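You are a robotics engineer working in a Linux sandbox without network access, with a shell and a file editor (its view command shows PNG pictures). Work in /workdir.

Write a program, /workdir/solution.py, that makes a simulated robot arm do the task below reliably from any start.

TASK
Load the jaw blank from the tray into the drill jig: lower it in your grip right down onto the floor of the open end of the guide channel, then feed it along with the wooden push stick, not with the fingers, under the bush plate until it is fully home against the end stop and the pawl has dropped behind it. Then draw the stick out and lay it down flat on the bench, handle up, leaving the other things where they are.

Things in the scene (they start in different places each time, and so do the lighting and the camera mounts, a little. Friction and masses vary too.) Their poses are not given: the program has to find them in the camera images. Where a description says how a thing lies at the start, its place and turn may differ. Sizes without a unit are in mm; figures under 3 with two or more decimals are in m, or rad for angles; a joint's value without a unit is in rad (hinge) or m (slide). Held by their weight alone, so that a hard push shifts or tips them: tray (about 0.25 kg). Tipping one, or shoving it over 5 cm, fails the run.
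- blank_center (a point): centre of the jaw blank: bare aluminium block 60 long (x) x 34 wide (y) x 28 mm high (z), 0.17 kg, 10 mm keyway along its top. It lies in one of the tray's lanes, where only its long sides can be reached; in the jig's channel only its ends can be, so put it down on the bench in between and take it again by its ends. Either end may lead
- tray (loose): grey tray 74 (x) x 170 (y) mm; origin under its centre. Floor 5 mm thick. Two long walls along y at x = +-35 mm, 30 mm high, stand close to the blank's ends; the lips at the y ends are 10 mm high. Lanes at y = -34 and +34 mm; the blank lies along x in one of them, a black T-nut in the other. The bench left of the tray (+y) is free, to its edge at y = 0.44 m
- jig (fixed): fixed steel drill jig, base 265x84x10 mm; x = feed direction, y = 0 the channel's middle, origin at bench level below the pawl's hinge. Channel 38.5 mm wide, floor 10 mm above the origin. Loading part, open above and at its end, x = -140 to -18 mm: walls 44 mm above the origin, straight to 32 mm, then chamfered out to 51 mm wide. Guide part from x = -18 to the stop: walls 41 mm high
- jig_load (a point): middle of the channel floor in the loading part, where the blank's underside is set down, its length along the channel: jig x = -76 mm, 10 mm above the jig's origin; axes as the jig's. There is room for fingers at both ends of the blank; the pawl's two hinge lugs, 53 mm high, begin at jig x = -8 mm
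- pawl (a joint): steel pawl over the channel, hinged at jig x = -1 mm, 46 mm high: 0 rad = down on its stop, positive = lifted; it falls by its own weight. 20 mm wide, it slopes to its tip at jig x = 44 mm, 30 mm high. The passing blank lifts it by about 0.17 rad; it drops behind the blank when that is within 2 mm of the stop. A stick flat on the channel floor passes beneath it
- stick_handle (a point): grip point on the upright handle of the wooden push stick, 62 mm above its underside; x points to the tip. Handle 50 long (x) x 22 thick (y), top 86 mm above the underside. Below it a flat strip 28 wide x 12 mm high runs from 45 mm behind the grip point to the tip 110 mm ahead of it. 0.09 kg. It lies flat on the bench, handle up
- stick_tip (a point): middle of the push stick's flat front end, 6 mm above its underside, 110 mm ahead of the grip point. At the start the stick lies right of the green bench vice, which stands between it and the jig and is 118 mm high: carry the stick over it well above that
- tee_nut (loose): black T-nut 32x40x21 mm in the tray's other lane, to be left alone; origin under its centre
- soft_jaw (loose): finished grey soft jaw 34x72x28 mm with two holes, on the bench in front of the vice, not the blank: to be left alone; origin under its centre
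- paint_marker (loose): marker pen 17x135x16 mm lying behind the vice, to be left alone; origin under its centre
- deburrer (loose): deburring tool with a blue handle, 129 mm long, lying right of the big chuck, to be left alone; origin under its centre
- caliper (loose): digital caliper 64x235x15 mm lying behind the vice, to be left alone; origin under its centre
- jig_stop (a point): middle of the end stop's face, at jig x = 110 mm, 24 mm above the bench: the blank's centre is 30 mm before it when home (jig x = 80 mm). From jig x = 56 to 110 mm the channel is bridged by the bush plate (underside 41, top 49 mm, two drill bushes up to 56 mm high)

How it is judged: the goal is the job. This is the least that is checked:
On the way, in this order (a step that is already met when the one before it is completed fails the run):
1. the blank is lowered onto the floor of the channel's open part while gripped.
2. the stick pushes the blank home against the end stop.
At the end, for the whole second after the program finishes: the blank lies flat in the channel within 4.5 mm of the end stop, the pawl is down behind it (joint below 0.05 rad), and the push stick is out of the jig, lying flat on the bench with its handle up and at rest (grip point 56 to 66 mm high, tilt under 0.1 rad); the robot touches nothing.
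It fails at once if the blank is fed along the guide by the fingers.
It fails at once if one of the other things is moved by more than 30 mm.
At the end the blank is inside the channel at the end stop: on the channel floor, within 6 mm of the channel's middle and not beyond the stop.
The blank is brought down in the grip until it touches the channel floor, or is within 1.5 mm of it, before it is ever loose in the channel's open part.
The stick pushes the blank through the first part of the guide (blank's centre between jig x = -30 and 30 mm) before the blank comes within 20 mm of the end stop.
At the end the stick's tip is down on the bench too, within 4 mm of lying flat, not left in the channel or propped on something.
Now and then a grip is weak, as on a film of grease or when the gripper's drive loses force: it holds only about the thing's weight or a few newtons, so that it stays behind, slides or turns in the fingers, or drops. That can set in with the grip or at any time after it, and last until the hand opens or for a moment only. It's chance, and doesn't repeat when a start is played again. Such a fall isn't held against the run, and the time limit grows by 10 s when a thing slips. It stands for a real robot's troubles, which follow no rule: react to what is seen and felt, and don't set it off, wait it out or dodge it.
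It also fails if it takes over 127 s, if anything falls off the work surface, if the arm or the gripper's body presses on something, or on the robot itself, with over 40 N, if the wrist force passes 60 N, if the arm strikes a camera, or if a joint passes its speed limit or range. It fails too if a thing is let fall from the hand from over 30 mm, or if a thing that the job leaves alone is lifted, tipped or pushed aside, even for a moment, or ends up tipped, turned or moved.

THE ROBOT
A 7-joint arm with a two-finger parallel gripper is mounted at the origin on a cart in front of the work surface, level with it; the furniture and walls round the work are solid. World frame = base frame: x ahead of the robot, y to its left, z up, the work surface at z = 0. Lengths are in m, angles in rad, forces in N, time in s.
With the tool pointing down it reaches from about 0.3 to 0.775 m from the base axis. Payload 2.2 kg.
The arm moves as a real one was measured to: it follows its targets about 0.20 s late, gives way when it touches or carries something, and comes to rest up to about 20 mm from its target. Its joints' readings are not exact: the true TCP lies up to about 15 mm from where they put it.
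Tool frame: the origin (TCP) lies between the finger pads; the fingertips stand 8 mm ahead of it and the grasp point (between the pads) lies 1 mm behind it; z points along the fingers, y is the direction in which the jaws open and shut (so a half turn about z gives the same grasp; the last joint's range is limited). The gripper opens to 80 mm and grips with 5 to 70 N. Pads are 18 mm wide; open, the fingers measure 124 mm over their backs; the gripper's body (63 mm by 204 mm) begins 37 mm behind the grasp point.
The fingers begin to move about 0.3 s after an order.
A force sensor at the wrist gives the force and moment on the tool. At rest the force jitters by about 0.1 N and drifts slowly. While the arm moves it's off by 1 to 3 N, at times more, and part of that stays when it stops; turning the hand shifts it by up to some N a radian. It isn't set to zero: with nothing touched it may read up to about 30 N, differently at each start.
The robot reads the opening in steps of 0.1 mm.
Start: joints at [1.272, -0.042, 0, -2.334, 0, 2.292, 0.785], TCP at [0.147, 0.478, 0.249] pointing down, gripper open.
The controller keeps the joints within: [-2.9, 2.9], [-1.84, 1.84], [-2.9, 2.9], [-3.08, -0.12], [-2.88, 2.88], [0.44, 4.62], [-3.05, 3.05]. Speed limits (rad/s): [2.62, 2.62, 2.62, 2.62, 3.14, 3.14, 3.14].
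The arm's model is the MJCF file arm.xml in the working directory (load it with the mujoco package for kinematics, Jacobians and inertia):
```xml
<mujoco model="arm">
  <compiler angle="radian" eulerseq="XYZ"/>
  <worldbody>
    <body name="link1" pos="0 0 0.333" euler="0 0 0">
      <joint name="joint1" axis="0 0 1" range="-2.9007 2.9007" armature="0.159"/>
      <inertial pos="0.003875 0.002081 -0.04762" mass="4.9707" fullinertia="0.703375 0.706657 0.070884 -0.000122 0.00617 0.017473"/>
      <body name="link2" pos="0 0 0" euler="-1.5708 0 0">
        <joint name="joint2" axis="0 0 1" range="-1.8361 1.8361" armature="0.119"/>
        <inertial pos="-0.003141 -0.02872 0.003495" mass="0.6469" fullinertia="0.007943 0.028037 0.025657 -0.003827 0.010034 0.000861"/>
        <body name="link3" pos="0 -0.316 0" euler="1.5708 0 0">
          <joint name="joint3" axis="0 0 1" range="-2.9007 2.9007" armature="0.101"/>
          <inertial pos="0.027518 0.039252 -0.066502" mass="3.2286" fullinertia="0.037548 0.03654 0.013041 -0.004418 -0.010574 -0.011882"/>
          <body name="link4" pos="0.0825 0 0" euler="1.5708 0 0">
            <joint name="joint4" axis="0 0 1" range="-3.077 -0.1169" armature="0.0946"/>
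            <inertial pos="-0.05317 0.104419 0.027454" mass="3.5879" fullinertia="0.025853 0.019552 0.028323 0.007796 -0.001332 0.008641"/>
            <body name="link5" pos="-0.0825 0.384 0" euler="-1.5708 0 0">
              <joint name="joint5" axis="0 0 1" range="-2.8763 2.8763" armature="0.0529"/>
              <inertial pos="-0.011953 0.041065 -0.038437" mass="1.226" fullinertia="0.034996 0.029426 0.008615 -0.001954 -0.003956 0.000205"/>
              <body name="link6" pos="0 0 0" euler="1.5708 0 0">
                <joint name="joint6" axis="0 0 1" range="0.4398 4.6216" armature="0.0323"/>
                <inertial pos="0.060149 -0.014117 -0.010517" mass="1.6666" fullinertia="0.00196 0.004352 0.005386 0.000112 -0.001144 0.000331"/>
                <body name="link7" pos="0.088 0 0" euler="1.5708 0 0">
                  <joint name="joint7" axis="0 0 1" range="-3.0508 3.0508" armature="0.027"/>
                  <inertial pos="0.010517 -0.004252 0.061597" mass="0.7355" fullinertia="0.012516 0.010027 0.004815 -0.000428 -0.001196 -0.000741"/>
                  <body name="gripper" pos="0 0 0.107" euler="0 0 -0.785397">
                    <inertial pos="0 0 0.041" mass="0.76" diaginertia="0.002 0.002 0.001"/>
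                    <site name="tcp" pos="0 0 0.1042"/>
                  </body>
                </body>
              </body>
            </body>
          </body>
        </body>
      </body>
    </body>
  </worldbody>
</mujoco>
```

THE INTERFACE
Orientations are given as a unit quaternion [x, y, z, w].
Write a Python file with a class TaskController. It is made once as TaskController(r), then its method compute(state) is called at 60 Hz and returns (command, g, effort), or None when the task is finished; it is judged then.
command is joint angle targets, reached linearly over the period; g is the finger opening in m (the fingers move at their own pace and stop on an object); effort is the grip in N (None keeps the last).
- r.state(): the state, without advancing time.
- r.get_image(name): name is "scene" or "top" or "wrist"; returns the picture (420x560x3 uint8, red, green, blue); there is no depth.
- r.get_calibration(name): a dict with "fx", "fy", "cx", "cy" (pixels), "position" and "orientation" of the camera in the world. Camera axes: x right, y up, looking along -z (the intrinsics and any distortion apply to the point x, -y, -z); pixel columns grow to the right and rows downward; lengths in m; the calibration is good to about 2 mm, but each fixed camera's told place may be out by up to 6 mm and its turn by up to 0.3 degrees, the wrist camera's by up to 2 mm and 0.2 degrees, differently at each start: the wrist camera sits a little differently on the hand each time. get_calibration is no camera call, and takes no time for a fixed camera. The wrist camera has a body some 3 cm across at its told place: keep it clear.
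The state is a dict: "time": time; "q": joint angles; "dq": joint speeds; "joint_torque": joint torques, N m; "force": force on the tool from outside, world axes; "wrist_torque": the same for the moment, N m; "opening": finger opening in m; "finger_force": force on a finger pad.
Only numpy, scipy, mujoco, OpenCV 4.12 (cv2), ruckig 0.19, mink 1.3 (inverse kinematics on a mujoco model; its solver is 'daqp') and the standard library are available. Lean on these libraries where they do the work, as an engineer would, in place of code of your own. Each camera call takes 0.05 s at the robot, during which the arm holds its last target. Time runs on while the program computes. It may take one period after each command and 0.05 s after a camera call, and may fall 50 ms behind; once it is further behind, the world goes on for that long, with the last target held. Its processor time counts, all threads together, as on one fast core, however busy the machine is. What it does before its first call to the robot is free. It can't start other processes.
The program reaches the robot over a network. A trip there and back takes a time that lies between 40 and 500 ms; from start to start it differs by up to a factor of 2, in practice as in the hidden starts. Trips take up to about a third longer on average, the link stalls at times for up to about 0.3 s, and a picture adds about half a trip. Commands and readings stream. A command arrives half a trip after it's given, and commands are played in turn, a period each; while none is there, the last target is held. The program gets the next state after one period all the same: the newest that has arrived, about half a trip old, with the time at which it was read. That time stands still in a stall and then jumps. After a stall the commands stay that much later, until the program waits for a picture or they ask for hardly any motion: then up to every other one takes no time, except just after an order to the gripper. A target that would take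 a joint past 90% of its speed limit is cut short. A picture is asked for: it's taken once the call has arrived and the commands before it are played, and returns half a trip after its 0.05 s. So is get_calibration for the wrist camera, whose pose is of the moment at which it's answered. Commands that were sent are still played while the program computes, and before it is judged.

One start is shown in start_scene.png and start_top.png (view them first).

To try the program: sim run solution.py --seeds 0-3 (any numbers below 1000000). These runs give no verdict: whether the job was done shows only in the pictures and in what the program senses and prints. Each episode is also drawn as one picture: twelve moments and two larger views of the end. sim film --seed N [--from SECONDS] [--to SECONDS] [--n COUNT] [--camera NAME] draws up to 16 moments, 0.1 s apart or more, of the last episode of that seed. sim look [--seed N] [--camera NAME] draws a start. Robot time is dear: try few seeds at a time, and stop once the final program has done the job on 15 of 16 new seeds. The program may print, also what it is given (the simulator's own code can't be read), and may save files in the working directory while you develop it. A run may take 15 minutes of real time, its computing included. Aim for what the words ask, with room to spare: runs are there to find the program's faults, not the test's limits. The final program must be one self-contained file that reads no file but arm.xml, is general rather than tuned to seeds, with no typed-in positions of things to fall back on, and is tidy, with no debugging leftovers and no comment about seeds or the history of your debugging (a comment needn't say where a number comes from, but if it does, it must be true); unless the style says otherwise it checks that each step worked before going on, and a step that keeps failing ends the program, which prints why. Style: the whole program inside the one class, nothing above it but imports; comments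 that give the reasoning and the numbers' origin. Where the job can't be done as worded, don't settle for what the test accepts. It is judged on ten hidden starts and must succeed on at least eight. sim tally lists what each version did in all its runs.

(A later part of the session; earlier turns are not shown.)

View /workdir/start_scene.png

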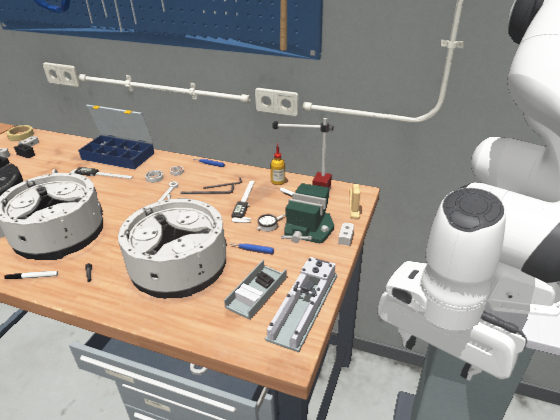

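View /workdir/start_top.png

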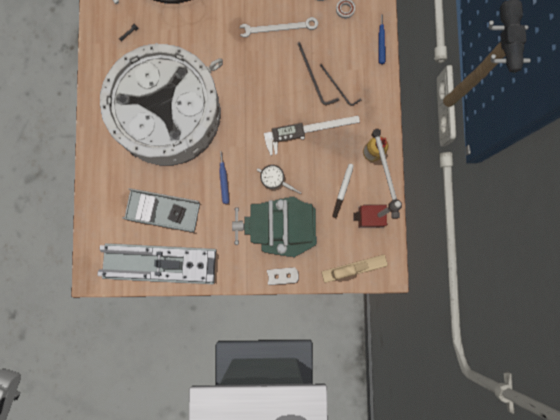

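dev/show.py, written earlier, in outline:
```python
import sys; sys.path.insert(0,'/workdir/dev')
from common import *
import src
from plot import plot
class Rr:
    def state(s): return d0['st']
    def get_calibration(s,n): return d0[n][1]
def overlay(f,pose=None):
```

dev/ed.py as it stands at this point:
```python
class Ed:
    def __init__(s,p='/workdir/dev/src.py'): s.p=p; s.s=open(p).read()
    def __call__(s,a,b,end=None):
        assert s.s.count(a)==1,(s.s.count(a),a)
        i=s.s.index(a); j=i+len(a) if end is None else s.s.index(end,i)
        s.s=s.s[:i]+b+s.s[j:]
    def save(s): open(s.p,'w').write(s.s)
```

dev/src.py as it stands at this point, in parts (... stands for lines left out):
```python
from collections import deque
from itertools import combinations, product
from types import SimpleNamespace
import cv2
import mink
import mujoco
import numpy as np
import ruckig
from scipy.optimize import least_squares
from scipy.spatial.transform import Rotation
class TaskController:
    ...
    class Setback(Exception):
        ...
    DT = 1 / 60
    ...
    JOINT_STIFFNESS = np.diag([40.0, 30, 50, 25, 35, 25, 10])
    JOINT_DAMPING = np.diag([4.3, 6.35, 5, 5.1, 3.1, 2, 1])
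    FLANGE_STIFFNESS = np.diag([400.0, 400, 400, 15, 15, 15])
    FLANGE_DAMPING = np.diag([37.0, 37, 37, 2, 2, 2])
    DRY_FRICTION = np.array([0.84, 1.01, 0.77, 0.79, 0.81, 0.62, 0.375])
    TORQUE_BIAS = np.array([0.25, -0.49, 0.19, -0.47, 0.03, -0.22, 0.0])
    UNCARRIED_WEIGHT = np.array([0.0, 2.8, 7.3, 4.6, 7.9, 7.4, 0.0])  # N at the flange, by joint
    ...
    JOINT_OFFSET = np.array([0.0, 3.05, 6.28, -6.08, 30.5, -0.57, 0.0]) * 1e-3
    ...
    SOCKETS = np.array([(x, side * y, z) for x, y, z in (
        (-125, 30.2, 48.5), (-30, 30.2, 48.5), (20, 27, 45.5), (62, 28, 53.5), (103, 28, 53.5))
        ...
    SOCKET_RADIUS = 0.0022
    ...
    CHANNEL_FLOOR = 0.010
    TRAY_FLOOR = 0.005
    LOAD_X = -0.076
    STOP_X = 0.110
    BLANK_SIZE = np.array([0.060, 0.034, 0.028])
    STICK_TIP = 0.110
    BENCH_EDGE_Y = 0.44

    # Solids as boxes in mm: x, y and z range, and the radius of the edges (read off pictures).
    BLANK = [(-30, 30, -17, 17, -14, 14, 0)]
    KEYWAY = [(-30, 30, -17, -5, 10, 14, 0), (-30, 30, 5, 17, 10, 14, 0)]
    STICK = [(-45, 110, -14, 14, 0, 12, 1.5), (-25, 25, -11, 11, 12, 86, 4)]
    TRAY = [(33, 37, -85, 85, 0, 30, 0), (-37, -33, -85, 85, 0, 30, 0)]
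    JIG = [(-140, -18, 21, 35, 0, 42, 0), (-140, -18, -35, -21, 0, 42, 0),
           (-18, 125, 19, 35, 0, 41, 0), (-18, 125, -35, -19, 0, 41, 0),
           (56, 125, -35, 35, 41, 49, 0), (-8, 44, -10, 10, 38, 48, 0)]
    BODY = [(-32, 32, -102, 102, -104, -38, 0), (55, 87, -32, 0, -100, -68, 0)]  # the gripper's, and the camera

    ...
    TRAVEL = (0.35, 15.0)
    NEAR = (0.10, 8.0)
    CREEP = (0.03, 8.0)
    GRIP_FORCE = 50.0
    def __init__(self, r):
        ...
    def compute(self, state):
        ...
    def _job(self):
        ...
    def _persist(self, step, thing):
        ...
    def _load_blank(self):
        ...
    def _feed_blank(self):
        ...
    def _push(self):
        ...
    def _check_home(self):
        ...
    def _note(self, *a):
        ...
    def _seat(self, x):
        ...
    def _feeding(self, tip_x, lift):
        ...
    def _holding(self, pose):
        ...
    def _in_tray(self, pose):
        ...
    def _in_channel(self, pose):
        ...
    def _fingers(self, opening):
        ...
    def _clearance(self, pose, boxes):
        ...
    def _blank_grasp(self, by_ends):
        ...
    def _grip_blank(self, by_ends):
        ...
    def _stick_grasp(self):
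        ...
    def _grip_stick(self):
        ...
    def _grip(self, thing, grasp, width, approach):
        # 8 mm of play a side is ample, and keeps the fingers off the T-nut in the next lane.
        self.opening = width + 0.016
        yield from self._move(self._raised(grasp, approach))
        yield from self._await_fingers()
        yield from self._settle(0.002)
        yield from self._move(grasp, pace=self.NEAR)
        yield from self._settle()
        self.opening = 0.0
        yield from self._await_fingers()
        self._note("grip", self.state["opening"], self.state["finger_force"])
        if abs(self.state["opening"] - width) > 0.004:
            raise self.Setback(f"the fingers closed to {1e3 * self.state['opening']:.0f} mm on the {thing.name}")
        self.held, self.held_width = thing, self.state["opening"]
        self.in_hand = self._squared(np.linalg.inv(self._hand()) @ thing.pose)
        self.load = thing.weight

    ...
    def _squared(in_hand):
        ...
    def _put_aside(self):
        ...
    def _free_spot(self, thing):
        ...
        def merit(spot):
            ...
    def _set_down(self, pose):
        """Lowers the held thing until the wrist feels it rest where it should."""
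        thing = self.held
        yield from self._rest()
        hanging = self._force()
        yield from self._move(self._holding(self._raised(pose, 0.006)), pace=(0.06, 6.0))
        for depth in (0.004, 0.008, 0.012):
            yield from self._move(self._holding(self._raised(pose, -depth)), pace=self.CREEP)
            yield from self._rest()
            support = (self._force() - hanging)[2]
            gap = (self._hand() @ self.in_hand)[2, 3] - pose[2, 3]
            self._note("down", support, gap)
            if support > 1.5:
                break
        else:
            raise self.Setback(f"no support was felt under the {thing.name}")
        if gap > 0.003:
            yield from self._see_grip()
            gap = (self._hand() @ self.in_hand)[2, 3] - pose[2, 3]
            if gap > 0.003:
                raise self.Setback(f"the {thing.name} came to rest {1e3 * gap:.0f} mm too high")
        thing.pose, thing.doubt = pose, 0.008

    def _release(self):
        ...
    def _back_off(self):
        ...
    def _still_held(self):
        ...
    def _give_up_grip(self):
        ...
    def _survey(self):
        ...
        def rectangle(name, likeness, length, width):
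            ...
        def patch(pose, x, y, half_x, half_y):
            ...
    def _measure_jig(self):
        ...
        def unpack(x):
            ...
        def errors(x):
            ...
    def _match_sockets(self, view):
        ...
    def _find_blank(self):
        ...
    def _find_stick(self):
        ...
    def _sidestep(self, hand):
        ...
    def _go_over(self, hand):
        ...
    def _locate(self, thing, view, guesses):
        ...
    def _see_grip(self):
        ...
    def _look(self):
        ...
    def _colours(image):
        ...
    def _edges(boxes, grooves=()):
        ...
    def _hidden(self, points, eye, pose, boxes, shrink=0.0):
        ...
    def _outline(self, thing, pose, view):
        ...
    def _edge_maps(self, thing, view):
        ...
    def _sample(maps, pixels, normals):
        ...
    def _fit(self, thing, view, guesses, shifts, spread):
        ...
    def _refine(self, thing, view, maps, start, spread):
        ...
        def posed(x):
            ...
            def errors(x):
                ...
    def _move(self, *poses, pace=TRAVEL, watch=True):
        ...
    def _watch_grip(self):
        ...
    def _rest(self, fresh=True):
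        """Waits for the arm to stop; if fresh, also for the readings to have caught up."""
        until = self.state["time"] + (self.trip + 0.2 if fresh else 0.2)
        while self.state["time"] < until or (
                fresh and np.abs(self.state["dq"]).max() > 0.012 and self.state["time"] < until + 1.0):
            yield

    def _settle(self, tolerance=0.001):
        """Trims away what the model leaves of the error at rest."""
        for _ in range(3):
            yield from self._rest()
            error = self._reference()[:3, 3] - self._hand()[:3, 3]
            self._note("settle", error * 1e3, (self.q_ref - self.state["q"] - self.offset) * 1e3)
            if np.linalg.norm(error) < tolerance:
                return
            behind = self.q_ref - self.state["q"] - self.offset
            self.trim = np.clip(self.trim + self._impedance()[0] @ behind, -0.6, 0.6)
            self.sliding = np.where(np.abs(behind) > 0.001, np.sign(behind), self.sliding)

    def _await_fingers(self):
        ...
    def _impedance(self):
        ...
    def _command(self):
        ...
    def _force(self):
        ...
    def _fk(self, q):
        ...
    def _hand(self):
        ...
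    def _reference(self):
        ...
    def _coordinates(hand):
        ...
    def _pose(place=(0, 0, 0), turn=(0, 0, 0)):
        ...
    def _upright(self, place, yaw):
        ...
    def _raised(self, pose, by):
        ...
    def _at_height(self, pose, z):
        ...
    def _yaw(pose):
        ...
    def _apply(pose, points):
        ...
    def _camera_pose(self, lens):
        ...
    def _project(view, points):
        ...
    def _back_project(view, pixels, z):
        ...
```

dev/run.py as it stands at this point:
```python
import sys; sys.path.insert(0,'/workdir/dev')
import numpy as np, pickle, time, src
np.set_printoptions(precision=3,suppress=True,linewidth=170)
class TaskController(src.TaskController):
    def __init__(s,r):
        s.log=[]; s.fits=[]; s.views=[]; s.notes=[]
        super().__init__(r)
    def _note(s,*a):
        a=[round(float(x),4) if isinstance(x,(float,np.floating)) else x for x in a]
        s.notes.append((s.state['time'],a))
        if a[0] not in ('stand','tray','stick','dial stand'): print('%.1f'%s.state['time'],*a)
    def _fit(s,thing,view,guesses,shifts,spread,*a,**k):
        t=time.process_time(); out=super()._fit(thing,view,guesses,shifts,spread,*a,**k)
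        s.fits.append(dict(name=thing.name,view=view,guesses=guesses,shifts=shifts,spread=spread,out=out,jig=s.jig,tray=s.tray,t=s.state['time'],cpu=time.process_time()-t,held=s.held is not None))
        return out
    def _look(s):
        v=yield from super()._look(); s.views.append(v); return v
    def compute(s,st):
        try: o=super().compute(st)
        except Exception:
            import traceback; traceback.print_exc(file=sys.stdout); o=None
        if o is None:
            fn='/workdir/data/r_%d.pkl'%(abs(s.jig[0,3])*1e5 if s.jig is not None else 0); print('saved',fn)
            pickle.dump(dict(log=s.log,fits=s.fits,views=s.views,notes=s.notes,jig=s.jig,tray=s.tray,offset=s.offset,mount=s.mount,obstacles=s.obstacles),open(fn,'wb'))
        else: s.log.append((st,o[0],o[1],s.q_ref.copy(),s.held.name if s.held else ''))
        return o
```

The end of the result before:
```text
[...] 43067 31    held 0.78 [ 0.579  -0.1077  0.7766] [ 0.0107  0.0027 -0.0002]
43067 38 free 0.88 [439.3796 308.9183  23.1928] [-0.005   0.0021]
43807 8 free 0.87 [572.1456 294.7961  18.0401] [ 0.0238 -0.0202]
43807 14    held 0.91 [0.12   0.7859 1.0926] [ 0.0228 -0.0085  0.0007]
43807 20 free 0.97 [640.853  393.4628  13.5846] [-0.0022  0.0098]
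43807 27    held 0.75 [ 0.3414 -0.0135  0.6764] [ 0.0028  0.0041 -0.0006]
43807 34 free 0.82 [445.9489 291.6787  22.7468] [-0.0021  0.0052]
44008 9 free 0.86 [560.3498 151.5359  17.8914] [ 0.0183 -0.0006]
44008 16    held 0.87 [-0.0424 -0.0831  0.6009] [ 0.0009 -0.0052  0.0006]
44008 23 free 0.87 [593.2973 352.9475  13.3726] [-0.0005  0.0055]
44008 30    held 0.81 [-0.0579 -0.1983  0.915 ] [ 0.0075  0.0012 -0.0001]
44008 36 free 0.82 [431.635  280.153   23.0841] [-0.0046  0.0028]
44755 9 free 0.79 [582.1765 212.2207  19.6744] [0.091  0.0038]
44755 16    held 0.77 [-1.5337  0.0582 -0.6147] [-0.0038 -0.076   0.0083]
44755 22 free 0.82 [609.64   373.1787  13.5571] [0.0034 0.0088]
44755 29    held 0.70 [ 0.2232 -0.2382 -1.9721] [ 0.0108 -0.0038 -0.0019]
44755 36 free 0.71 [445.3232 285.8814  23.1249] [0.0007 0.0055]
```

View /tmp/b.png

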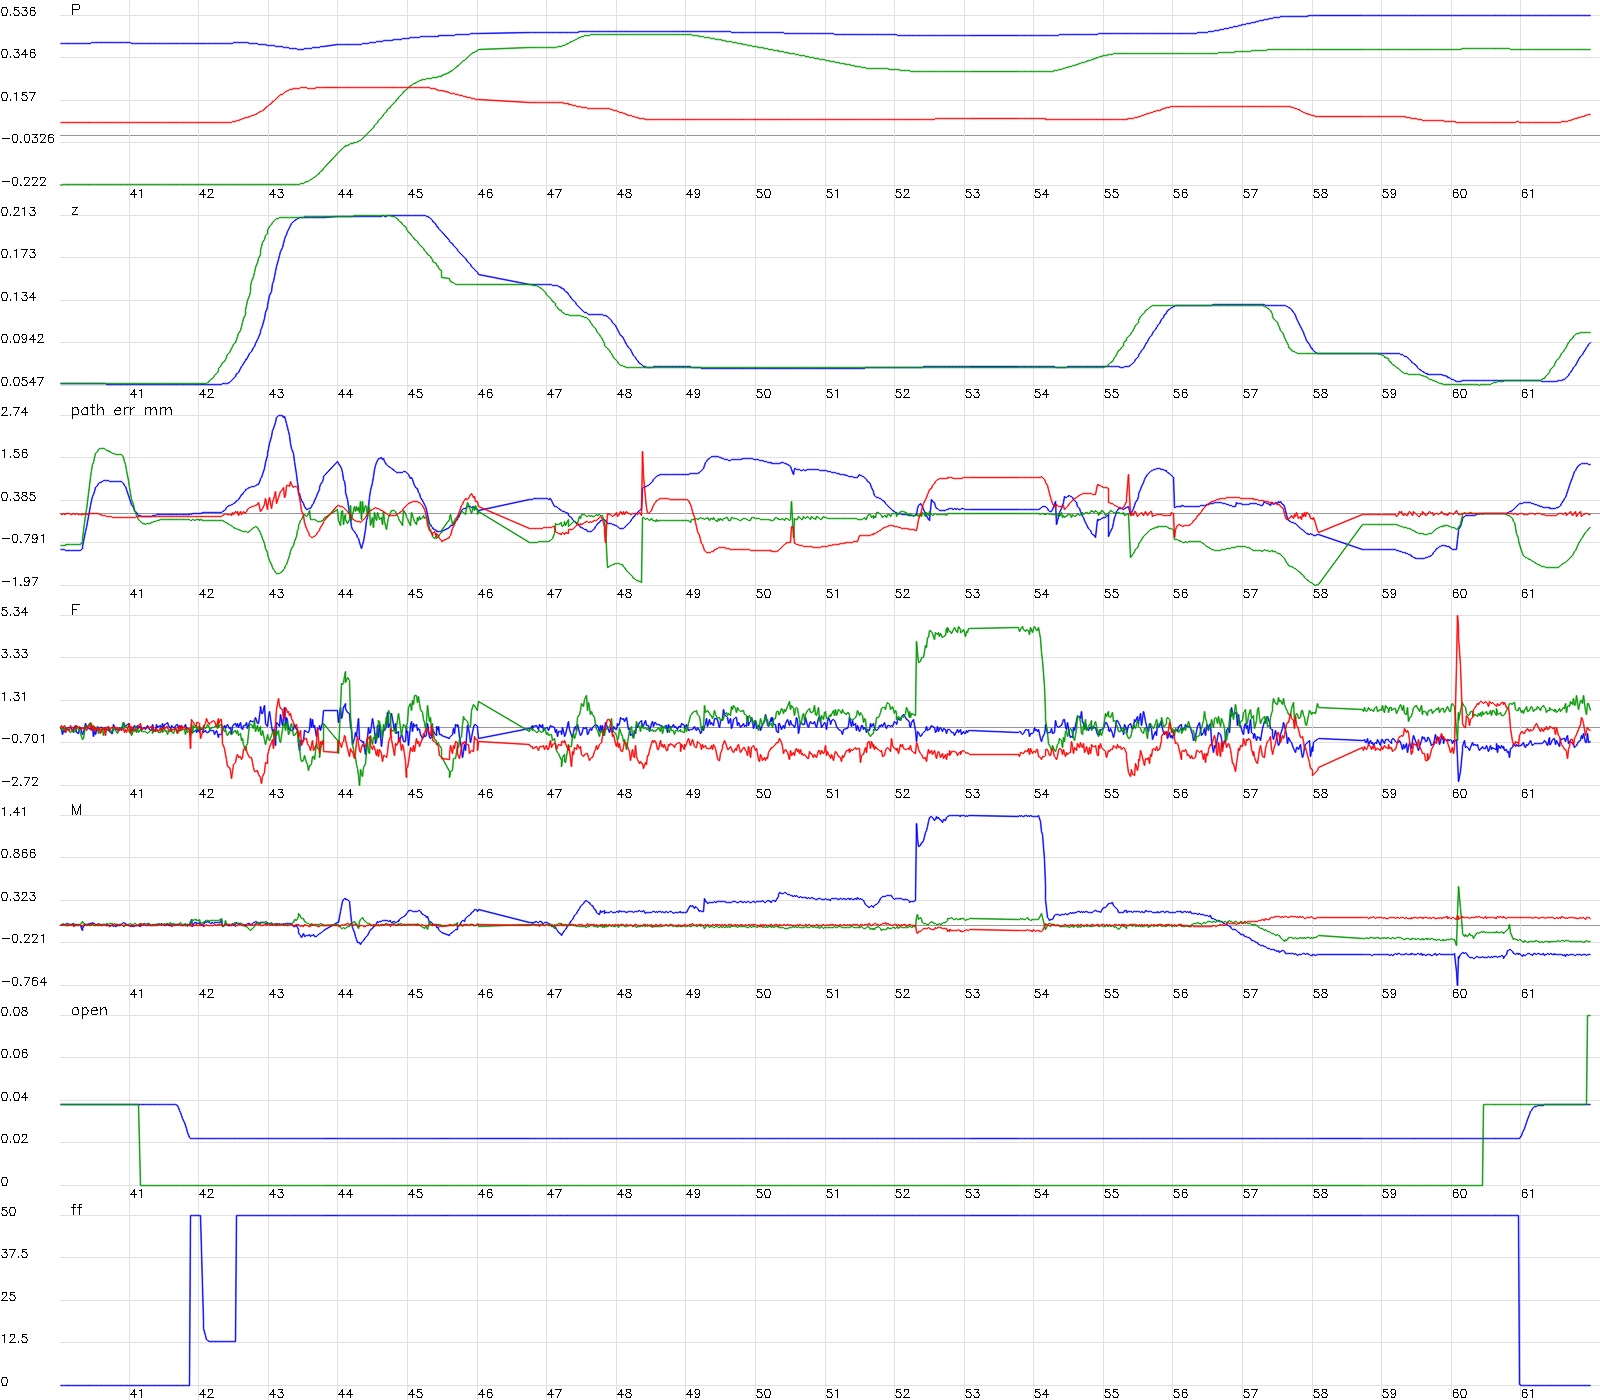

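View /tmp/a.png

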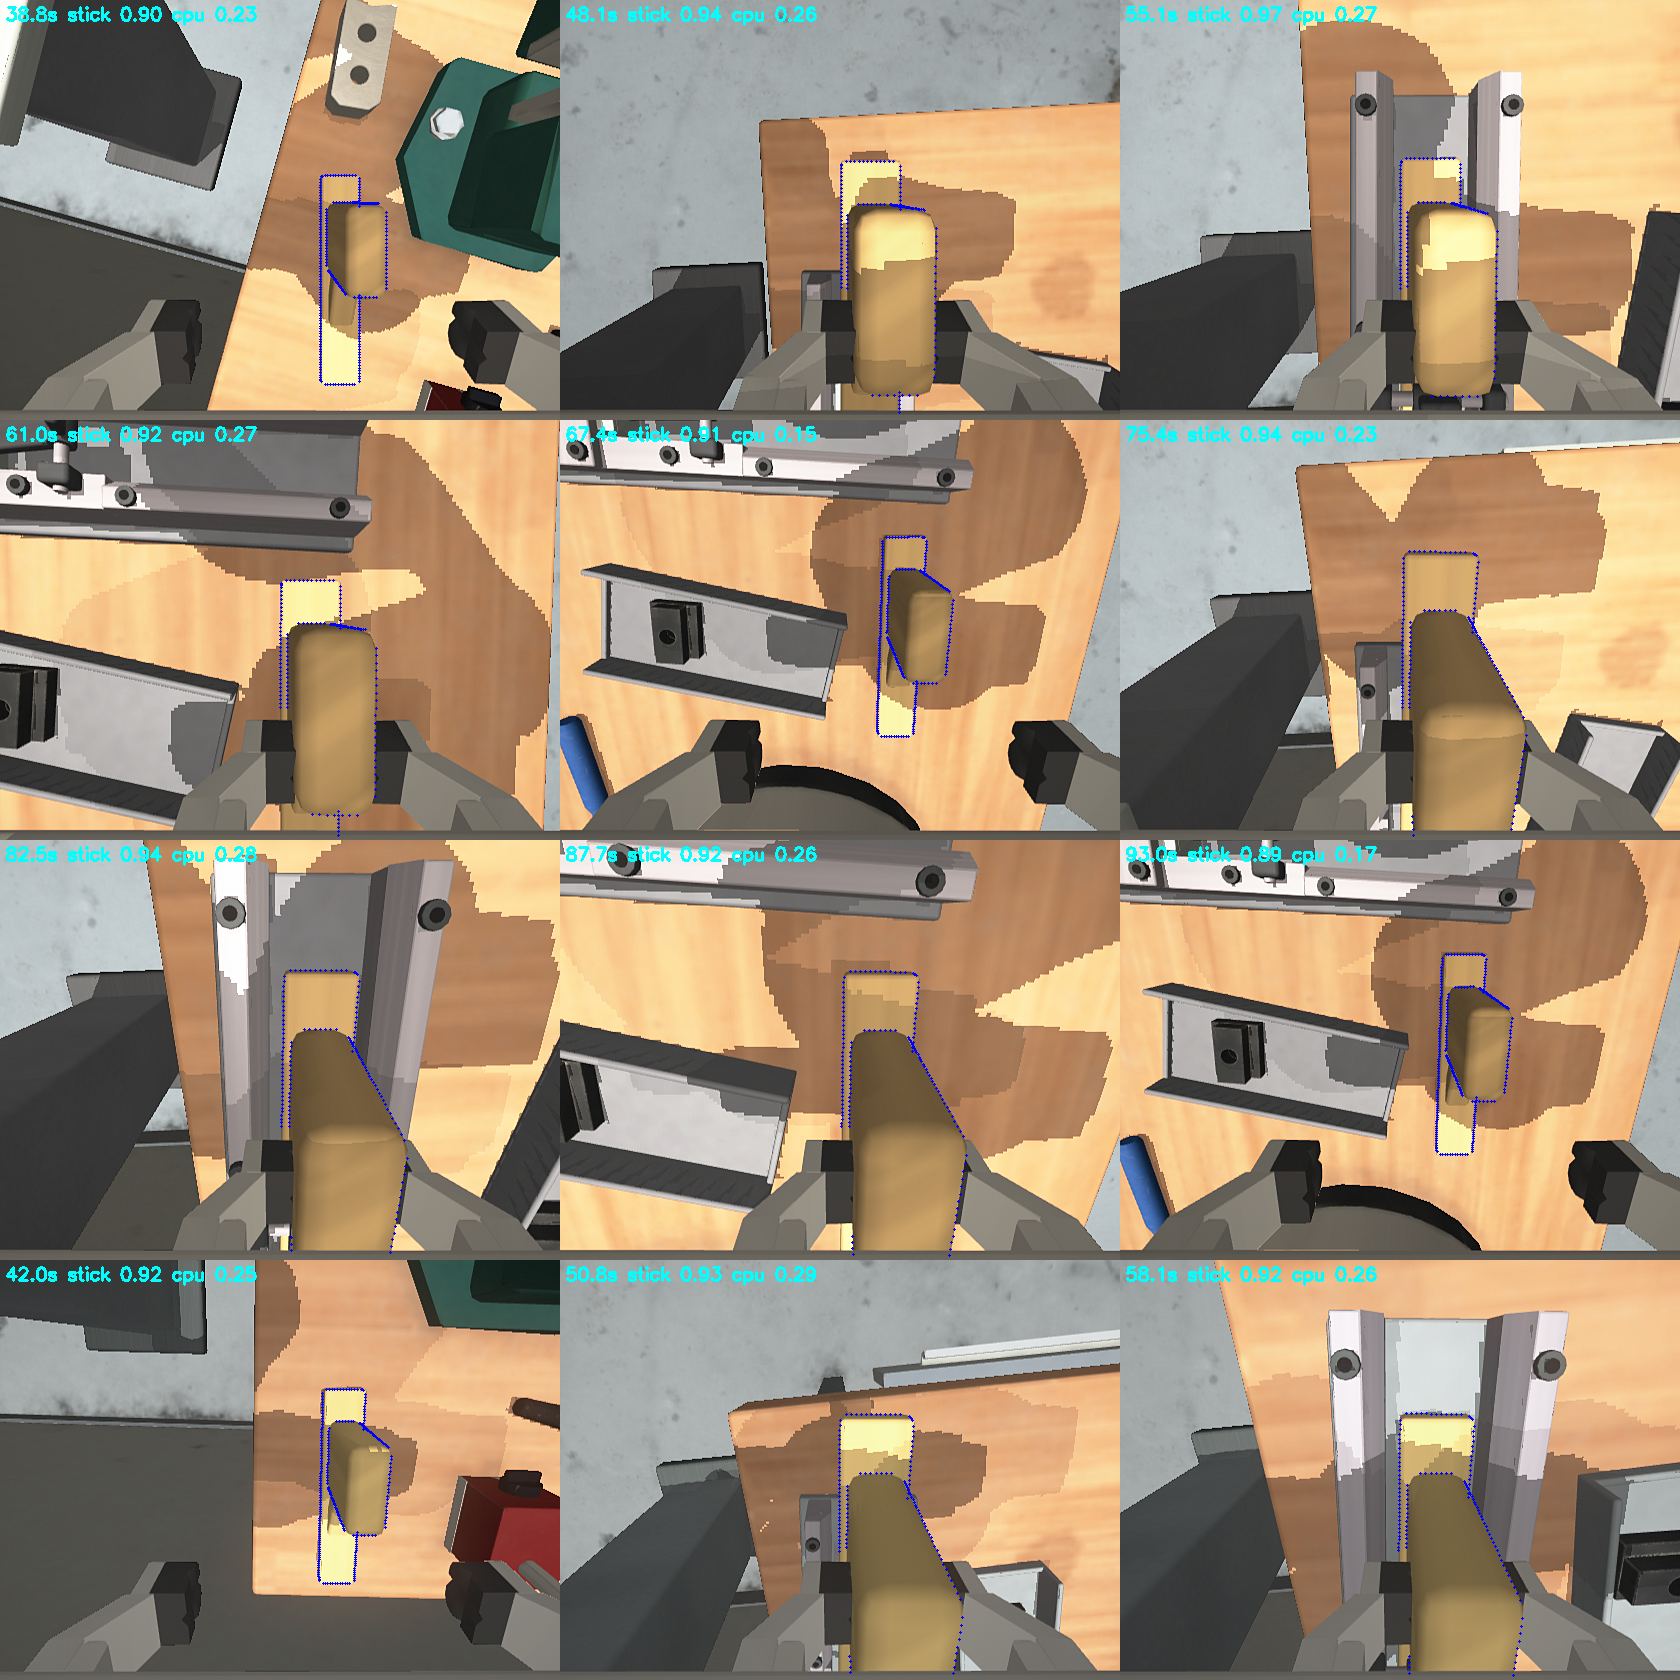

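```bash
cd /workdir; cat > dev/t_rad.py <<'E'
from show import *
ds=[pickle.load(open(fn,'rb')) for fn in sorted(glob.glob('/workdir/data/r_*.pkl')) if '43807' not in fn]
for r1,r2,z0 in ((1.5,4,12),(2.5,4,12),(1.5,6,12),(2.5,6,12),(2.5,6,10),(3,5,12),(2,5,10),(3,7,10)):
    C.stick.boxes=[(-45,110,-14,14,0,12,r1),(-25,25,-11,11,z0,86,r2)]; C.stick.edges=C._edges(C.stick.boxes)
    fr=[];he=[]
    for d in ds:
        for f in d['fits']:
            if f['name']!='stick': continue
            C.jig,C.tray=f['jig'],f['tray']
            sp=f['spread'] if f['held'] else np.array([10,10,10,10,30,100])*1e-3
            if not f['held']:
                sc,T=C._fit(C.stick,f['view'],f['guesses'][1:-1],f['shifts'],sp); fr.append((sc,T[2,3]*1e3,R.from_matrix(T[:3,:3]).as_euler('ZYX')[1]))
                l=[x for x in d['log'] if x[4]=='stick' and x[0]['time']>f['t']]; G0=np.linalg.inv(fk(l[0][0]['q']+d['offset']))@T if l else None
            elif G0 is not None:
                sc,T=C._fit(C.stick,f['view'],[f['view'].hand@G0],f['shifts'],sp); ch=np.linalg.inv(G0)@np.linalg.inv(f['view'].hand)@T; he.append((sc,*ch[:3,3]*1e3,R.from_matrix(ch[:3,:3]).as_rotvec()[1])); G0=None
    print(r1,r2,z0,np.mean(fr,0),np.std(fr,0),np.mean(he,0),np.std(he,0))
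E
python dev/t_rad.py; python - <<'E'
import pickle,glob,numpy as np,sys
for fn in sorted(glob.glob('/workdir/data/r_*.pkl')):
    d=pickle.load(open(fn,'rb')); print(fn,[(round(l[0]['time'],1),round(l[0]['finger_force'],1)) for l in d['log'] if l[4] and l[0]['finger_force']<45][::5])
E
```

```text
1.5 4 12 [ 0.8776 -3.051  -0.0077] [0.0463 1.067  0.0038] [ 0.8804 -0.2059 -0.7108  1.2732  0.0138] [0.0661 0.4991 0.4123 0.6298 0.0082]
2.5 4 12 [ 0.8718 -2.6796 -0.0092] [0.0485 1.501  0.0044] [ 0.8812 -0.3916 -0.6499  1.0813  0.0161] [0.0613 0.655  0.4754 0.775  0.0107]
1.5 6 12 [ 0.8941 -0.8325 -0.0044] [0.0428 0.5217 0.0021] [ 0.893  -0.0434 -0.424   0.0396  0.0069] [0.0582 0.2021 0.4041 0.6133 0.0052]
2.5 6 12 [ 0.8991 -0.3969 -0.0061] [0.0369 0.741  0.0019] [ 0.8992 -0.2359 -0.2782  0.2804  0.0096] [0.0576 0.4595 0.41   0.4775 0.0085]
2.5 6 10 [ 0.8972 -0.5326 -0.0065] [0.0379 0.7031 0.0016] [ 0.8926  0.2113 -0.2985  0.4088  0.0025] [0.0597 0.5004 0.4064 0.4573 0.0083]
3 5 12 [ 0.8858 -1.1478 -0.0075] [0.047  0.9482 0.0027] [ 0.8787 -0.0049 -0.3568  0.4441  0.0091] [0.0587 0.5118 0.4069 0.5618 0.0074]
2 5 10 [ 0.887  -1.7946 -0.0067] [0.0477 0.8698 0.0028] [ 0.8836  0.0331 -0.575   0.7225  0.0083] [0.0586 0.4865 0.3837 0.5556 0.0067]
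3 7 10 [ 0.8968  0.8584 -0.0066] [0.0371 0.5715 0.003 ] [ 0.8918  0.0601 -0.0944 -0.577   0.0027] [0.0659 0.1454 0.4282 0.9381 0.0065]
/workdir/data/r_42269.pkl []
/workdir/data/r_43067.pkl [(13.8, 28.1), (13.9, 11.1), (13.9, 11.0), (14.0, 11.0), (14.1, 11.0), (14.2, 11.0), (14.3, 11.0)]
/workdir/data/r_43807.pkl [(42.1, 18.8), (42.1, 12.8), (42.2, 12.7), (42.3, 12.7), (42.4, 12.7), (42.5, 12.7)]
/workdir/data/r_44008.pkl []
/workdir/data/r_44755.pkl [(27.1, 37.5), (27.2, 17.3), (27.3, 16.5)]
```

```bash
cd /workdir/dev; python - <<'E'
from ed import Ed
rep=Ed()
rep("[(-45, 110, -14, 14, 0, 12, 1.5), (-25, 25, -11, 11, 12, 86, 4)]","[(-45, 110, -14, 14, 0, 12, 2), (-25, 25, -11, 11, 10.5, 86, 6)]")
rep("        yield from self._settle(0.002)\n","")
rep("def _settle(self, tolerance=0.001):","def _settle(self, tolerance=0.0015):")
rep("(0.004, 0.008, 0.012)","(0.005, 0.009, 0.013)")
rep.save()
s=open('run.py').read()
s=s.replace("        if o is None:\n","""        if o is None:
            w=[(l[0]['time'],l[0]['finger_force'],l[4]) for l in s.log if l[4] and l[0]['finger_force']<45]
            for g in np.split(np.arange(len(w)),np.where(np.diff([x[0] for x in w])>1.2)[0]+1):
                if len(g): print('WEAK %s %.1f-%.1f median %.1f N'%(w[g[0]][2],w[g[0]][0],w[g[-1]][0],np.median([w[i][1] for i in g])))
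""").replace("('stand','tray','stick','dial stand')","('stand','tray','stick','dial stand','settle','spot')")
open('run.py','w').write(s)
E
cd ..; sim run dev/run.py --seeds 6,20,27,30
```

```text
seed 6: ran (68.46 s, 4.09 s of it while the program computed)
  peaks (forces smoothed over 0.04 s; joint_speed as a share of its limit): {'wrist_N': 7.3, 'joint_speed': 0.53}
  printed:
    0.2 jig 0.8904
    7.1 jig 0.0328 [10, 10] [-2.39   0.587  5.1   -0.164  0.089  0.74  -0.187  0.245  0.126 -0.003  0.16   0.006 -0.137  0.074 -0.066  0.003]
    9.4 locate blank 0.86 [0.551 0.321 0.019] -2.976 [-0.  0.]
    12.6 grip 0.0338 49.9997
    15.0 in hand blank 0.8931 [-0.559 -0.399 -0.517] [ 0.004 -0.017 -0.   ]
    17.1 down 2.5823 0.0004
    21.6 locate blank 0.8939 [0.621 0.404 0.014] 3.1407 [0.    0.001]
    24.5 grip 0.0597 49.9983
    27.4 in hand blank 0.8757 [-0.122 -0.159 -0.453] [-0.001 -0.014 -0.001]
    31.0 down 2.2252 -0.0006
    33.9 locate blank 0.805 [0.425 0.26  0.023] -1.616 [-0.  0.]
    37.4 locate stick 0.9267 [ 0.427 -0.213 -0.001] -1.9301 [ 0. -0.]
    41.0 grip 0.0217 49.9462
    45.4 in hand stick 0.9291 [-0.672 -0.475  1.261] [-0.     0.061 -0.   ]
    52.5 in hand stick 0.9375 [ 0.288 -0.147 -0.31 ] [-0.001  0.004  0.001]
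    52.5 push 4.8569 0.0497
    57.7 in hand stick 0.9403 [ 0.106 -0.001 -0.014] [ 0.    -0.008 -0.001]
    59.8 down 2.8985 0.0009
    63.1 locate stick 0.9378 [0.651 0.395 0.   ] -0.0009 [ 0.001 -0.   ]
    Done: the blank is home and the stick lies on the bench.
    WEAK stick 41.2-41.6 median 12.6 N
    saved /workdir/data/r_42232.pkl
seed 20: ran (66.92 s, 4.25 s of it while the program computed)
  peaks (forces smoothed over 0.04 s; joint_speed as a share of its limit): {'wrist_N': 7.17, 'joint_speed': 0.55}
  printed:
    0.1 jig 0.8646
    6.5 jig 0.0438 [10, 10] [ -6.799   3.152 -21.131   0.676   0.616   0.245   0.791   0.372   0.079  -0.003   0.009   0.006  -0.04    0.146  -0.011   0.003]
    8.7 locate blank 0.9561 [0.547 0.225 0.018] 3.1092 [-0. -0.]
    11.7 grip 0.0338 49.9985
    14.4 in hand blank 0.9066 [-0.452 -0.12  -0.596] [ 0.    -0.018 -0.001]
    16.4 down 2.454 0.0008
    20.6 locate blank 0.9147 [0.588 0.353 0.014] 3.1406 [-0. -0.]
    23.4 grip 0.0597 49.9984
    26.2 in hand blank 0.8547 [ 0.19  -0.047 -0.522] [-0.001 -0.015 -0.002]
    29.6 down 2.3741 -0.0004
    32.4 locate blank 0.8747 [0.424 0.276 0.023] -1.605 [0. 0.]
    35.9 locate stick 0.9204 [ 0.475 -0.231 -0.   ] -1.7338 [0. 0.]
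    39.3 grip 0.0217 49.9877
    43.6 in hand stick 0.9193 [-0.46  -0.04   0.782] [-0.001  0.081 -0.001]
    51.5 in hand stick 0.932 [ 1.691 -0.104 -0.157] [0.    0.041 0.001]
    51.5 push 5.7503 0.0501
    56.6 in hand stick 0.926 [0.194 0.012 0.139] [ 0.001 -0.005 -0.001]
    58.6 down 3.0608 0.0001
    61.9 locate stick 0.8952 [ 0.527  0.315 -0.001] -0.003 [0.001 0.001]
    Done: the blank is home and the stick lies on the bench.
    WEAK stick 40.4-49.6 median 25.6 N
    saved /workdir/data/r_42114.pkl
seed 27: ran (75.29 s, 5.31 s of it while the program computed)
  peaks (forces smoothed over 0.04 s; joint_speed as a share of its limit): {'wrist_N': 7.71, 'joint_speed': 0.51}
  printed:
    0.1 jig 0.8818
    6.6 jig 0.0557 [10, 10] [-3.79  -1.3    6.223 -0.35   0.55  -0.975 -2.44  -0.885 -0.196 -0.005 -0.052 -0.025  0.007 -0.147 -0.103  0.002]
    8.8 locate blank 0.8774 [0.538 0.238 0.016] 3.0559 [-0. -0.]
    11.8 grip 0.0338 50.0
    14.3 in hand blank 0.8786 [-0.651 -0.318 -3.567] [ 0.001 -0.017  0.001]
    16.4 down 3.5328 0.0012
    20.6 locate blank 0.8961 [0.621 0.384 0.014] 3.1396 [0.    0.001]
    23.3 grip 0.0597 49.9944
    26.1 in hand blank 0.728 [ 0.048 -0.167 -0.59 ] [-0.002 -0.013 -0.001]
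    29.5 down 3.3735 -0.0003
    32.2 locate blank 0.8176 [0.428 0.301 0.023] -1.6135 [0. 0.]
    35.7 locate stick 0.9054 [ 0.461 -0.241 -0.002] -1.7184 [0.001 0.   ]
    39.1 grip 0.0217 49.9437
    40 s: the stick slipped out of the fingers
    45.4 locate stick 0.4647 [ 0.452 -0.222  0.041] -1.6392 [0.002 0.003]
    50.2 grip 0.0008 0.0
    50 s: the fingers closed to 1 mm on the stick
    53.8 locate stick 0.5255 [ 0.454 -0.23   0.038] -1.5162 [0.002 0.002]
    57.1 grip 0.0009 0.0
    57 s: the fingers closed to 1 mm on the stick
    60.9 locate stick 0.484 [ 0.449 -0.23   0.039] -1.6265 [0.002 0.003]
    64.3 grip 0.0009 0.0
    64 s: the fingers closed to 1 mm on the stick
    68.0 locate stick 0.5012 [ 0.449 -0.228  0.042] -1.6511 [0.002 0.003]
    71.3 grip 0.0006 0.0
    71 s: the fingers closed to 1 mm on the stick
    Stopped: five tries with the stick failed, the last because the fingers closed to 1 mm on the stick.
    WEAK stick 39.1-39.9 median 1.7 N
    saved /workdir/data/r_42451.pkl
seed 30: ran (103.16 s, 7.52 s of it while the program computed)
  peaks (forces smoothed over 0.04 s; joint_speed as a share of its limit): {'wrist_N': 11.38, 'joint_speed': 0.55}
  printed:
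    0.1 jig 0.8772
    6.6 jig 0.0541 [10, 10] [ -4.091   6.964 -18.377   0.779  -0.219  -1.338  -1.377   1.039   0.165   0.001  -0.081   0.018   0.074  -0.033  -0.019  -0.005]
    8.7 locate blank 0.8632 [0.558 0.126 0.018] 2.9635 [-0.  0.]
    11.7 grip 0.0337 49.9992
    14.6 in hand blank 0.939 [-0.411  0.155 -0.191] [ 0.002 -0.011  0.   ]
    16.7 down 2.4583 0.0003
    20.8 locate blank 0.8696 [0.595 0.353 0.014] 3.1405 [-0. -0.]
    23.5 grip 0.0597 49.9947
    26.3 in hand blank 0.8186 [-0.136  0.262 -0.517] [-0.001 -0.013 -0.002]
    29.8 down 2.7831 -0.0005
    32.5 locate blank 0.8563 [0.429 0.275 0.023] -1.5996 [-0.  0.]
    35.8 locate stick 0.9515 [ 0.425 -0.217 -0.001] -1.7864 [0.001 0.   ]
    39.2 grip 0.0217 49.9937
    40 s: the stick slipped out of the fingers
    45.1 locate stick 0.4981 [ 0.418 -0.205  0.037] -1.7183 [0.002 0.004]
    50.2 grip 0.0009 0.0126
    50 s: the fingers closed to 1 mm on the stick
    53.9 locate stick 0.5166 [ 0.42  -0.211  0.033] -1.7846 [0.002 0.004]
    57.2 grip 0.0212 49.8352
    61.4 in hand stick 0.4452 [-1.503 -0.87   2.066] [-0.001  0.065 -0.012]
    61 s: the stick is not seen in the fingers
    64.9 in hand stick 0.5399 [-4.062  0.413 17.282] [-0.003  0.097 -0.005]
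    67.0 down 7.774 0.0153
    67.6 in hand stick 0.9022 [-4.074  2.298 17.375] [-0.007  0.095 -0.002]
    68 s: the hand met something on its way
    72.1 locate stick 0.9222 [ 0.539  0.289 -0.001] -0.0006 [0. 0.]
    75.9 grip 0.0217 49.9763
    80.0 in hand stick 0.9656 [-0.092  0.134 -0.565] [-0.     0.004 -0.001]
    87.8 in hand stick 0.9618 [ 5.834 -0.107 -0.327] [0.    0.048 0.002]
    87.8 push 4.3292 0.0502
    92.8 in hand stick 0.9575 [-0.033  0.088  0.436] [ 0.001 -0.002  0.002]
    94.9 down 2.7081 -0.0003
    98.0 locate stick 0.9341 [ 0.535  0.285 -0.001] 0.0012 [0.001 0.   ]
    Done: the blank is home and the stick lies on the bench.
    WEAK stick 39.2-40.2 median 2.3 N
    WEAK stick 77.8-86.8 median 20.7 N
    saved /workdir/data/r_42692.pkl
seed 6 drawn, picture: /workdir/pics/film_13_6.png
seed 20 drawn, picture: /workdir/pics/film_13_20.png
seed 27 drawn, picture: /workdir/pics/film_13_27.png
seed 30 drawn, picture: /workdir/pics/film_13_30.png
4 run
```

```bash
cd /workdir; cat > dev/ff.py <<'E'
from show import *
pan=[]
for a in sys.argv[1:]:
    fn,t0,t1=a.split(':'); d=pickle.load(open(f'/workdir/data/r_{fn}.pkl','rb')); log=[l for l in d['log'] if float(t0)<l[0]['time']<float(t1)]
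    t=[l[0]['time'] for l in log]
    pan.append((a+' ff, opening mm, z mm/4, 5*Fz',t,[(l[0]['finger_force'],l[0]['opening']*1e3,fk(l[0]['q']+d['offset'])[2,3]*250,5*(l[0]['force'][2]-log[0][0]['force'][2])) for l in log]))
plot(pan,'/tmp/b.png',H=260)
E
python dev/ff.py 42232:40:44 42114:38:53 42451:38:42 42692:38:42 42692:75:89 42451:11:17
```

View /tmp/b.png

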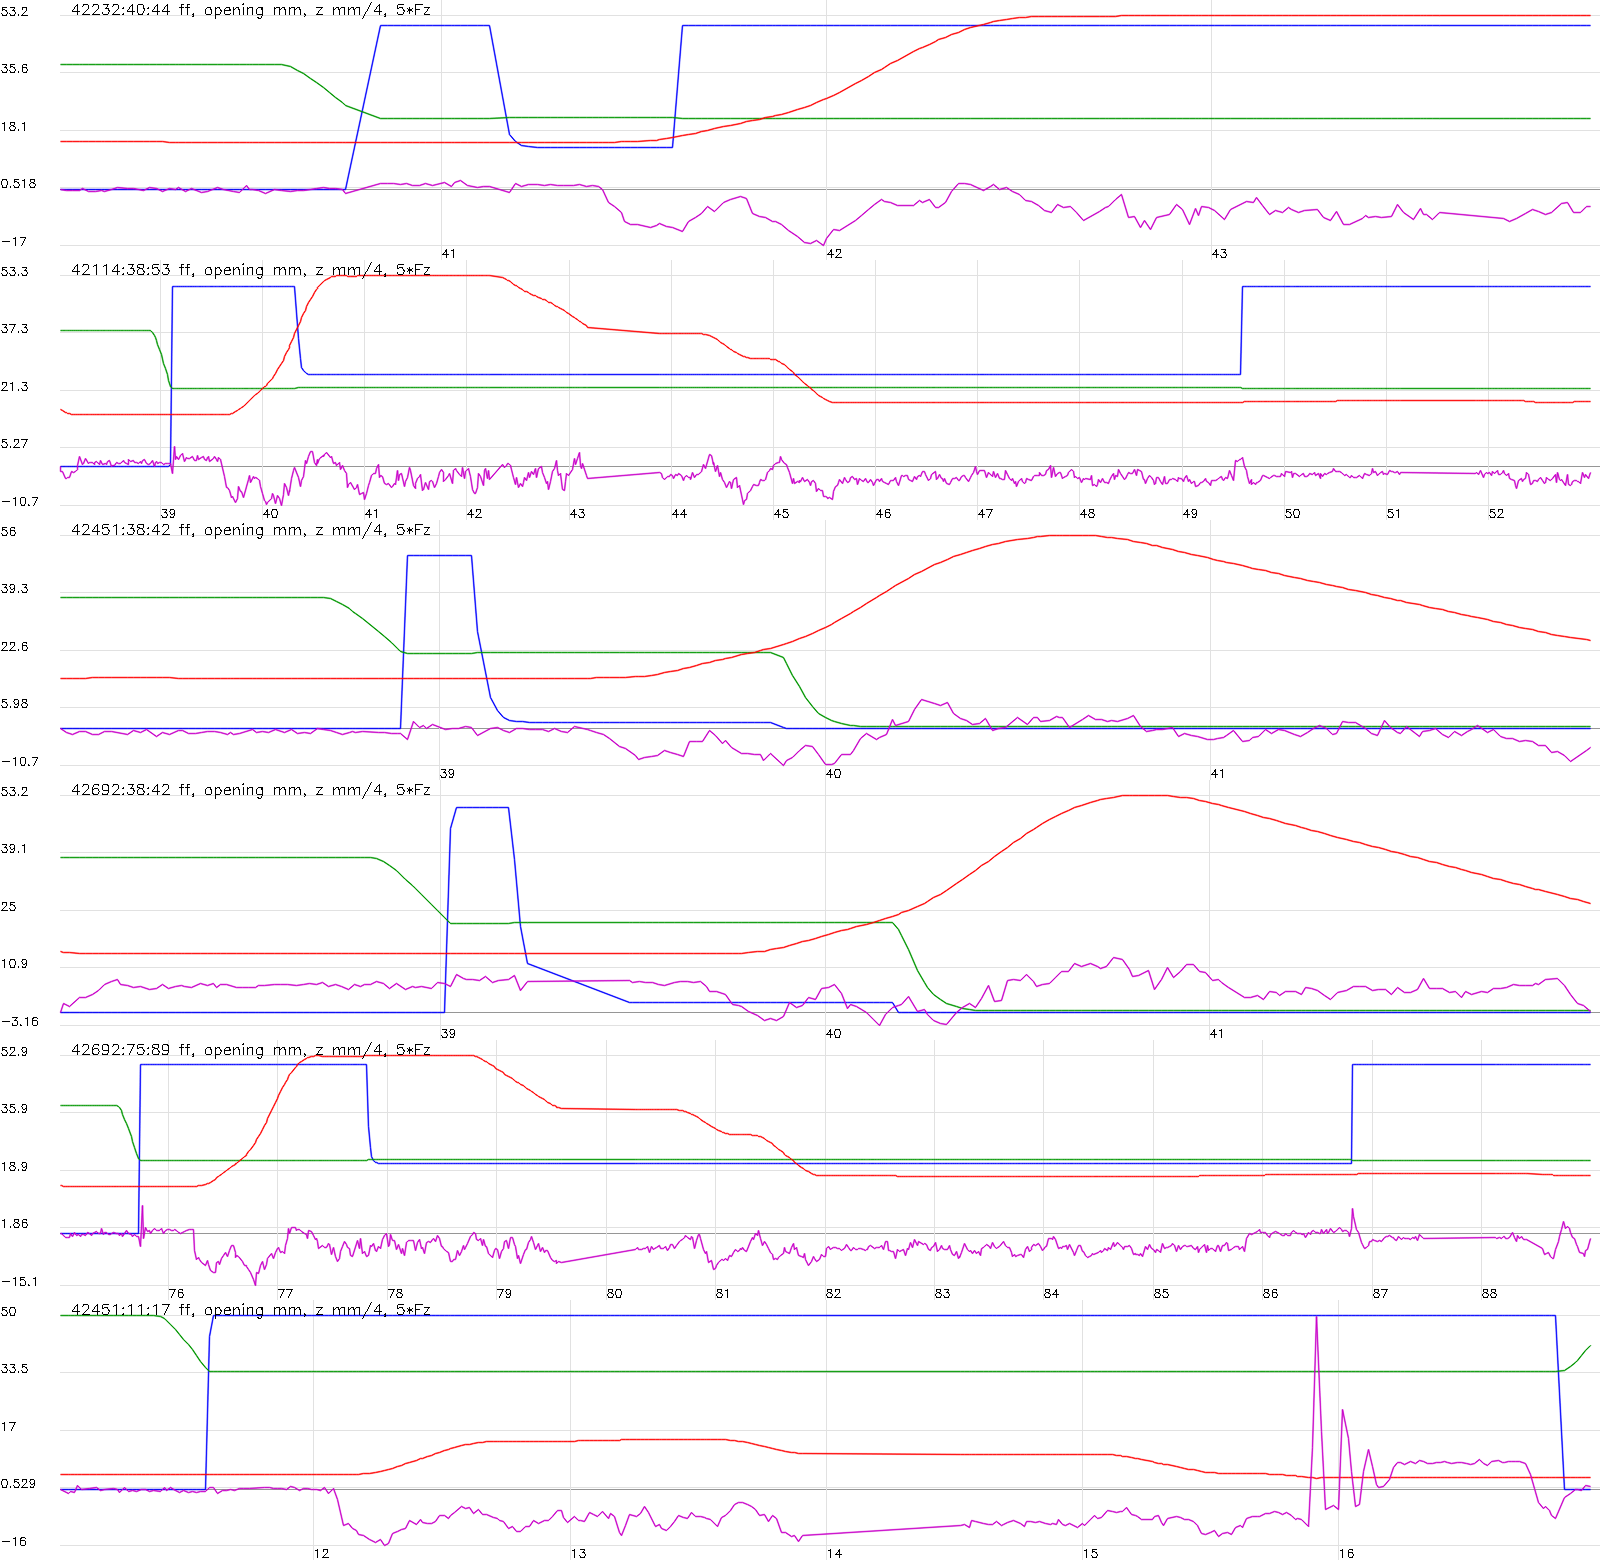

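```bash
cd /workdir; cat > dev/drop.py <<'E'
import mujoco, numpy as np, collections
from scipy.spatial.transform import Rotation as R
rng=np.random.default_rng(0)
def box(b,extra=''):
    l=np.reshape(b[:6],(3,2))*1e-3; return '<geom type="box" pos="%g %g %g" size="%g %g %g" %s/>'%(*l.mean(1),*(l[:,1]-l[:,0])/2,extra)
jig=[(-140,125,-42,42,0,10),(-140,-18,19.25,35,0,32),(-140,-18,-35,-19.25,0,32),(-140,-18,25.5,35,0,44),(-140,-18,-35,-25.5,0,44),(-18,125,19.25,35,0,41),(-18,125,-35,-19.25,0,41),(56,125,-35,35,41,49),(-8,44,-10,10,38,46),(-8,6,20,30,41,53),(-8,6,-30,-20,41,53),(63,103,-7,7,49,56)]
tray=[(-37,37,-85,85,0,5),(33,37,-85,85,0,30),(-37,-33,-85,85,0,30),(-37,37,82,85,0,10),(-37,37,-85,-82,0,10),(-20,20,18,50,5,26)]
def model(kind,jx,jy,jyaw,tx,ty,sx):
    body=box((-45,110,-14,14,0,12),'mass=".035"')+box((-25,25,-11,11,12,86),'mass=".055"') if kind=='stick' else box((-30,30,-17,17,-14,14),'mass=".17"')
    return mujoco.MjModel.from_xml_string(f'''<mujoco><compiler angle="radian"/><option cone="elliptic"/><default><geom friction=".5" solref=".005 1"/></default><worldbody>{box((355,1200,-350,440,-50,0))}
    {box((445,590,-133,0,0,20))}{box((478,575,-131,12,0,110))}{box((sx-17,sx+17,-55,17,0,28))}
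    <body pos="{jx} {jy} 0" euler="0 0 {jyaw}">{"".join(map(box,jig))}</body><body pos="{tx} {ty} 0">{"".join(map(box,tray))}</body><body><freejoint/>{body}</body></worldbody></mujoco>''')
def drop(m,p,rot,v):
    d=mujoco.MjData(m); d.qpos[:3]=p; d.qpos[3:]=rot.as_quat()[[3,0,1,2]]; d.qvel[:3]=v; d.qvel[3:]=rng.normal(0,.3,3); mujoco.mj_step(m,d,900)
    z=d.xmat[-1][8]; return 'off' if d.qpos[2]<-.05 else 'upright' if z>.995 else 'tilt<35' if z>.82 else 'side' if abs(z)<.12 else 'other'
for h,x0 in ((.155,None),(.155,.53),(.075,None)):
  print('stick',h,x0)
  for y in (-.2,-.12,-.05,.05,.15,.25,.35):
    c=collections.Counter()
    for k in range(30):
        jx=rng.uniform(.42,.45); m=model('stick',jx,rng.uniform(.19,.25),-1.6+rng.normal(0,.05),.56,.22,rng.uniform(385,405))
        a=np.clip((y+.2)/.45,0,1); x=(1-a)*rng.uniform(.37,.43)+a*jx if x0 is None else x0
        c[drop(m,(x,y,h-.02),R.from_euler('ZY',(-1.6+rng.normal(0,.15)*(1-a),rng.uniform(0,.25))),(0,.3*(y>-.2)*(y<.3),-.2))]+=1
    print('  ',y,dict(c))
for y in (.19,.22,.25,.28,.31,.34):
    c=collections.Counter()
    for k in range(30):
        m=model('blank',.43,.22,-1.6,.56,.22,395); c[drop(m,(.56+(y-.186)*rng.uniform(0,.25),y+rng.uniform(-.015,.015),.05),R.from_euler('Z',rng.normal(0,.06)),(0,.25,-.2))]+=1
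    print('blank tray',y,dict(c))
for x in (.52,.49,.47,.45,.43):
    c=collections.Counter()
    for k in range(30):
        m=model('blank',.43,.22,-1.57,.58,.2,395); c[drop(m,(x+rng.uniform(-.01,.01)*(x>.43),.296+(x-.43)*.45,.065),R.from_euler('Z',1.57+(x-.43)*9),(-.12*(x>.43),-.05*(x>.43),-.2))]+=1
    print('blank jig',x,dict(c))
E
python dev/drop.py
```

```text
stick 0.155 None
   -0.2 {'upright': 30}
   -0.12 {'off': 2, 'upright': 3, 'tilt<35': 17, 'other': 8}
   -0.05 {'tilt<35': 8, 'other': 6, 'upright': 14, 'side': 2}
   0.05 {'tilt<35': 24, 'off': 4, 'other': 1, 'side': 1}
   0.15 {'other': 9, 'off': 15, 'side': 1, 'tilt<35': 5}
   0.25 {'tilt<35': 18, 'other': 4, 'off': 7, 'side': 1}
   0.35 {'other': 12, 'upright': 12, 'tilt<35': 4, 'off': 1, 'side': 1}
stick 0.155 0.53
   -0.2 {'upright': 30}
   -0.12 {'upright': 30}
   -0.05 {'upright': 30}
   0.05 {'other': 25, 'side': 3, 'upright': 2}
   0.15 {'other': 30}
   0.25 {'side': 30}
   0.35 {'tilt<35': 22, 'side': 7, 'upright': 1}
stick 0.075 None
   -0.2 {'upright': 30}
   -0.12 {'side': 4, 'upright': 26}
   -0.05 {'upright': 14, 'tilt<35': 9, 'other': 6, 'side': 1}
   0.05 {'tilt<35': 22, 'side': 8}
   0.15 {'off': 17, 'upright': 5, 'tilt<35': 6, 'other': 2}
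   0.25 {'upright': 2, 'off': 6, 'side': 11, 'other': 5, 'tilt<35': 6}
   0.35 {'upright': 14, 'other': 9, 'tilt<35': 7}
blank tray 0.19 {'upright': 30}
blank tray 0.22 {'upright': 18, 'other': 2, 'side': 7, 'tilt<35': 3}
blank tray 0.25 {'upright': 29, 'other': 1}
blank tray 0.28 {'upright': 9, 'side': 4, 'other': 8, 'tilt<35': 9}
blank tray 0.31 {'upright': 10, 'side': 18, 'other': 2}
blank tray 0.34 {'upright': 30}
blank jig 0.52 {'tilt<35': 3, 'upright': 27}
blank jig 0.49 {'side': 25, 'upright': 4, 'tilt<35': 1}
blank jig 0.47 {'upright': 8, 'side': 11, 'other': 11}
blank jig 0.45 {'side': 24, 'other': 6}
blank jig 0.43 {'upright': 30}
WARNING: Nan, Inf or huge value in QACC at DOF 0. The simulation is unstable. Time = 1.7960.
```

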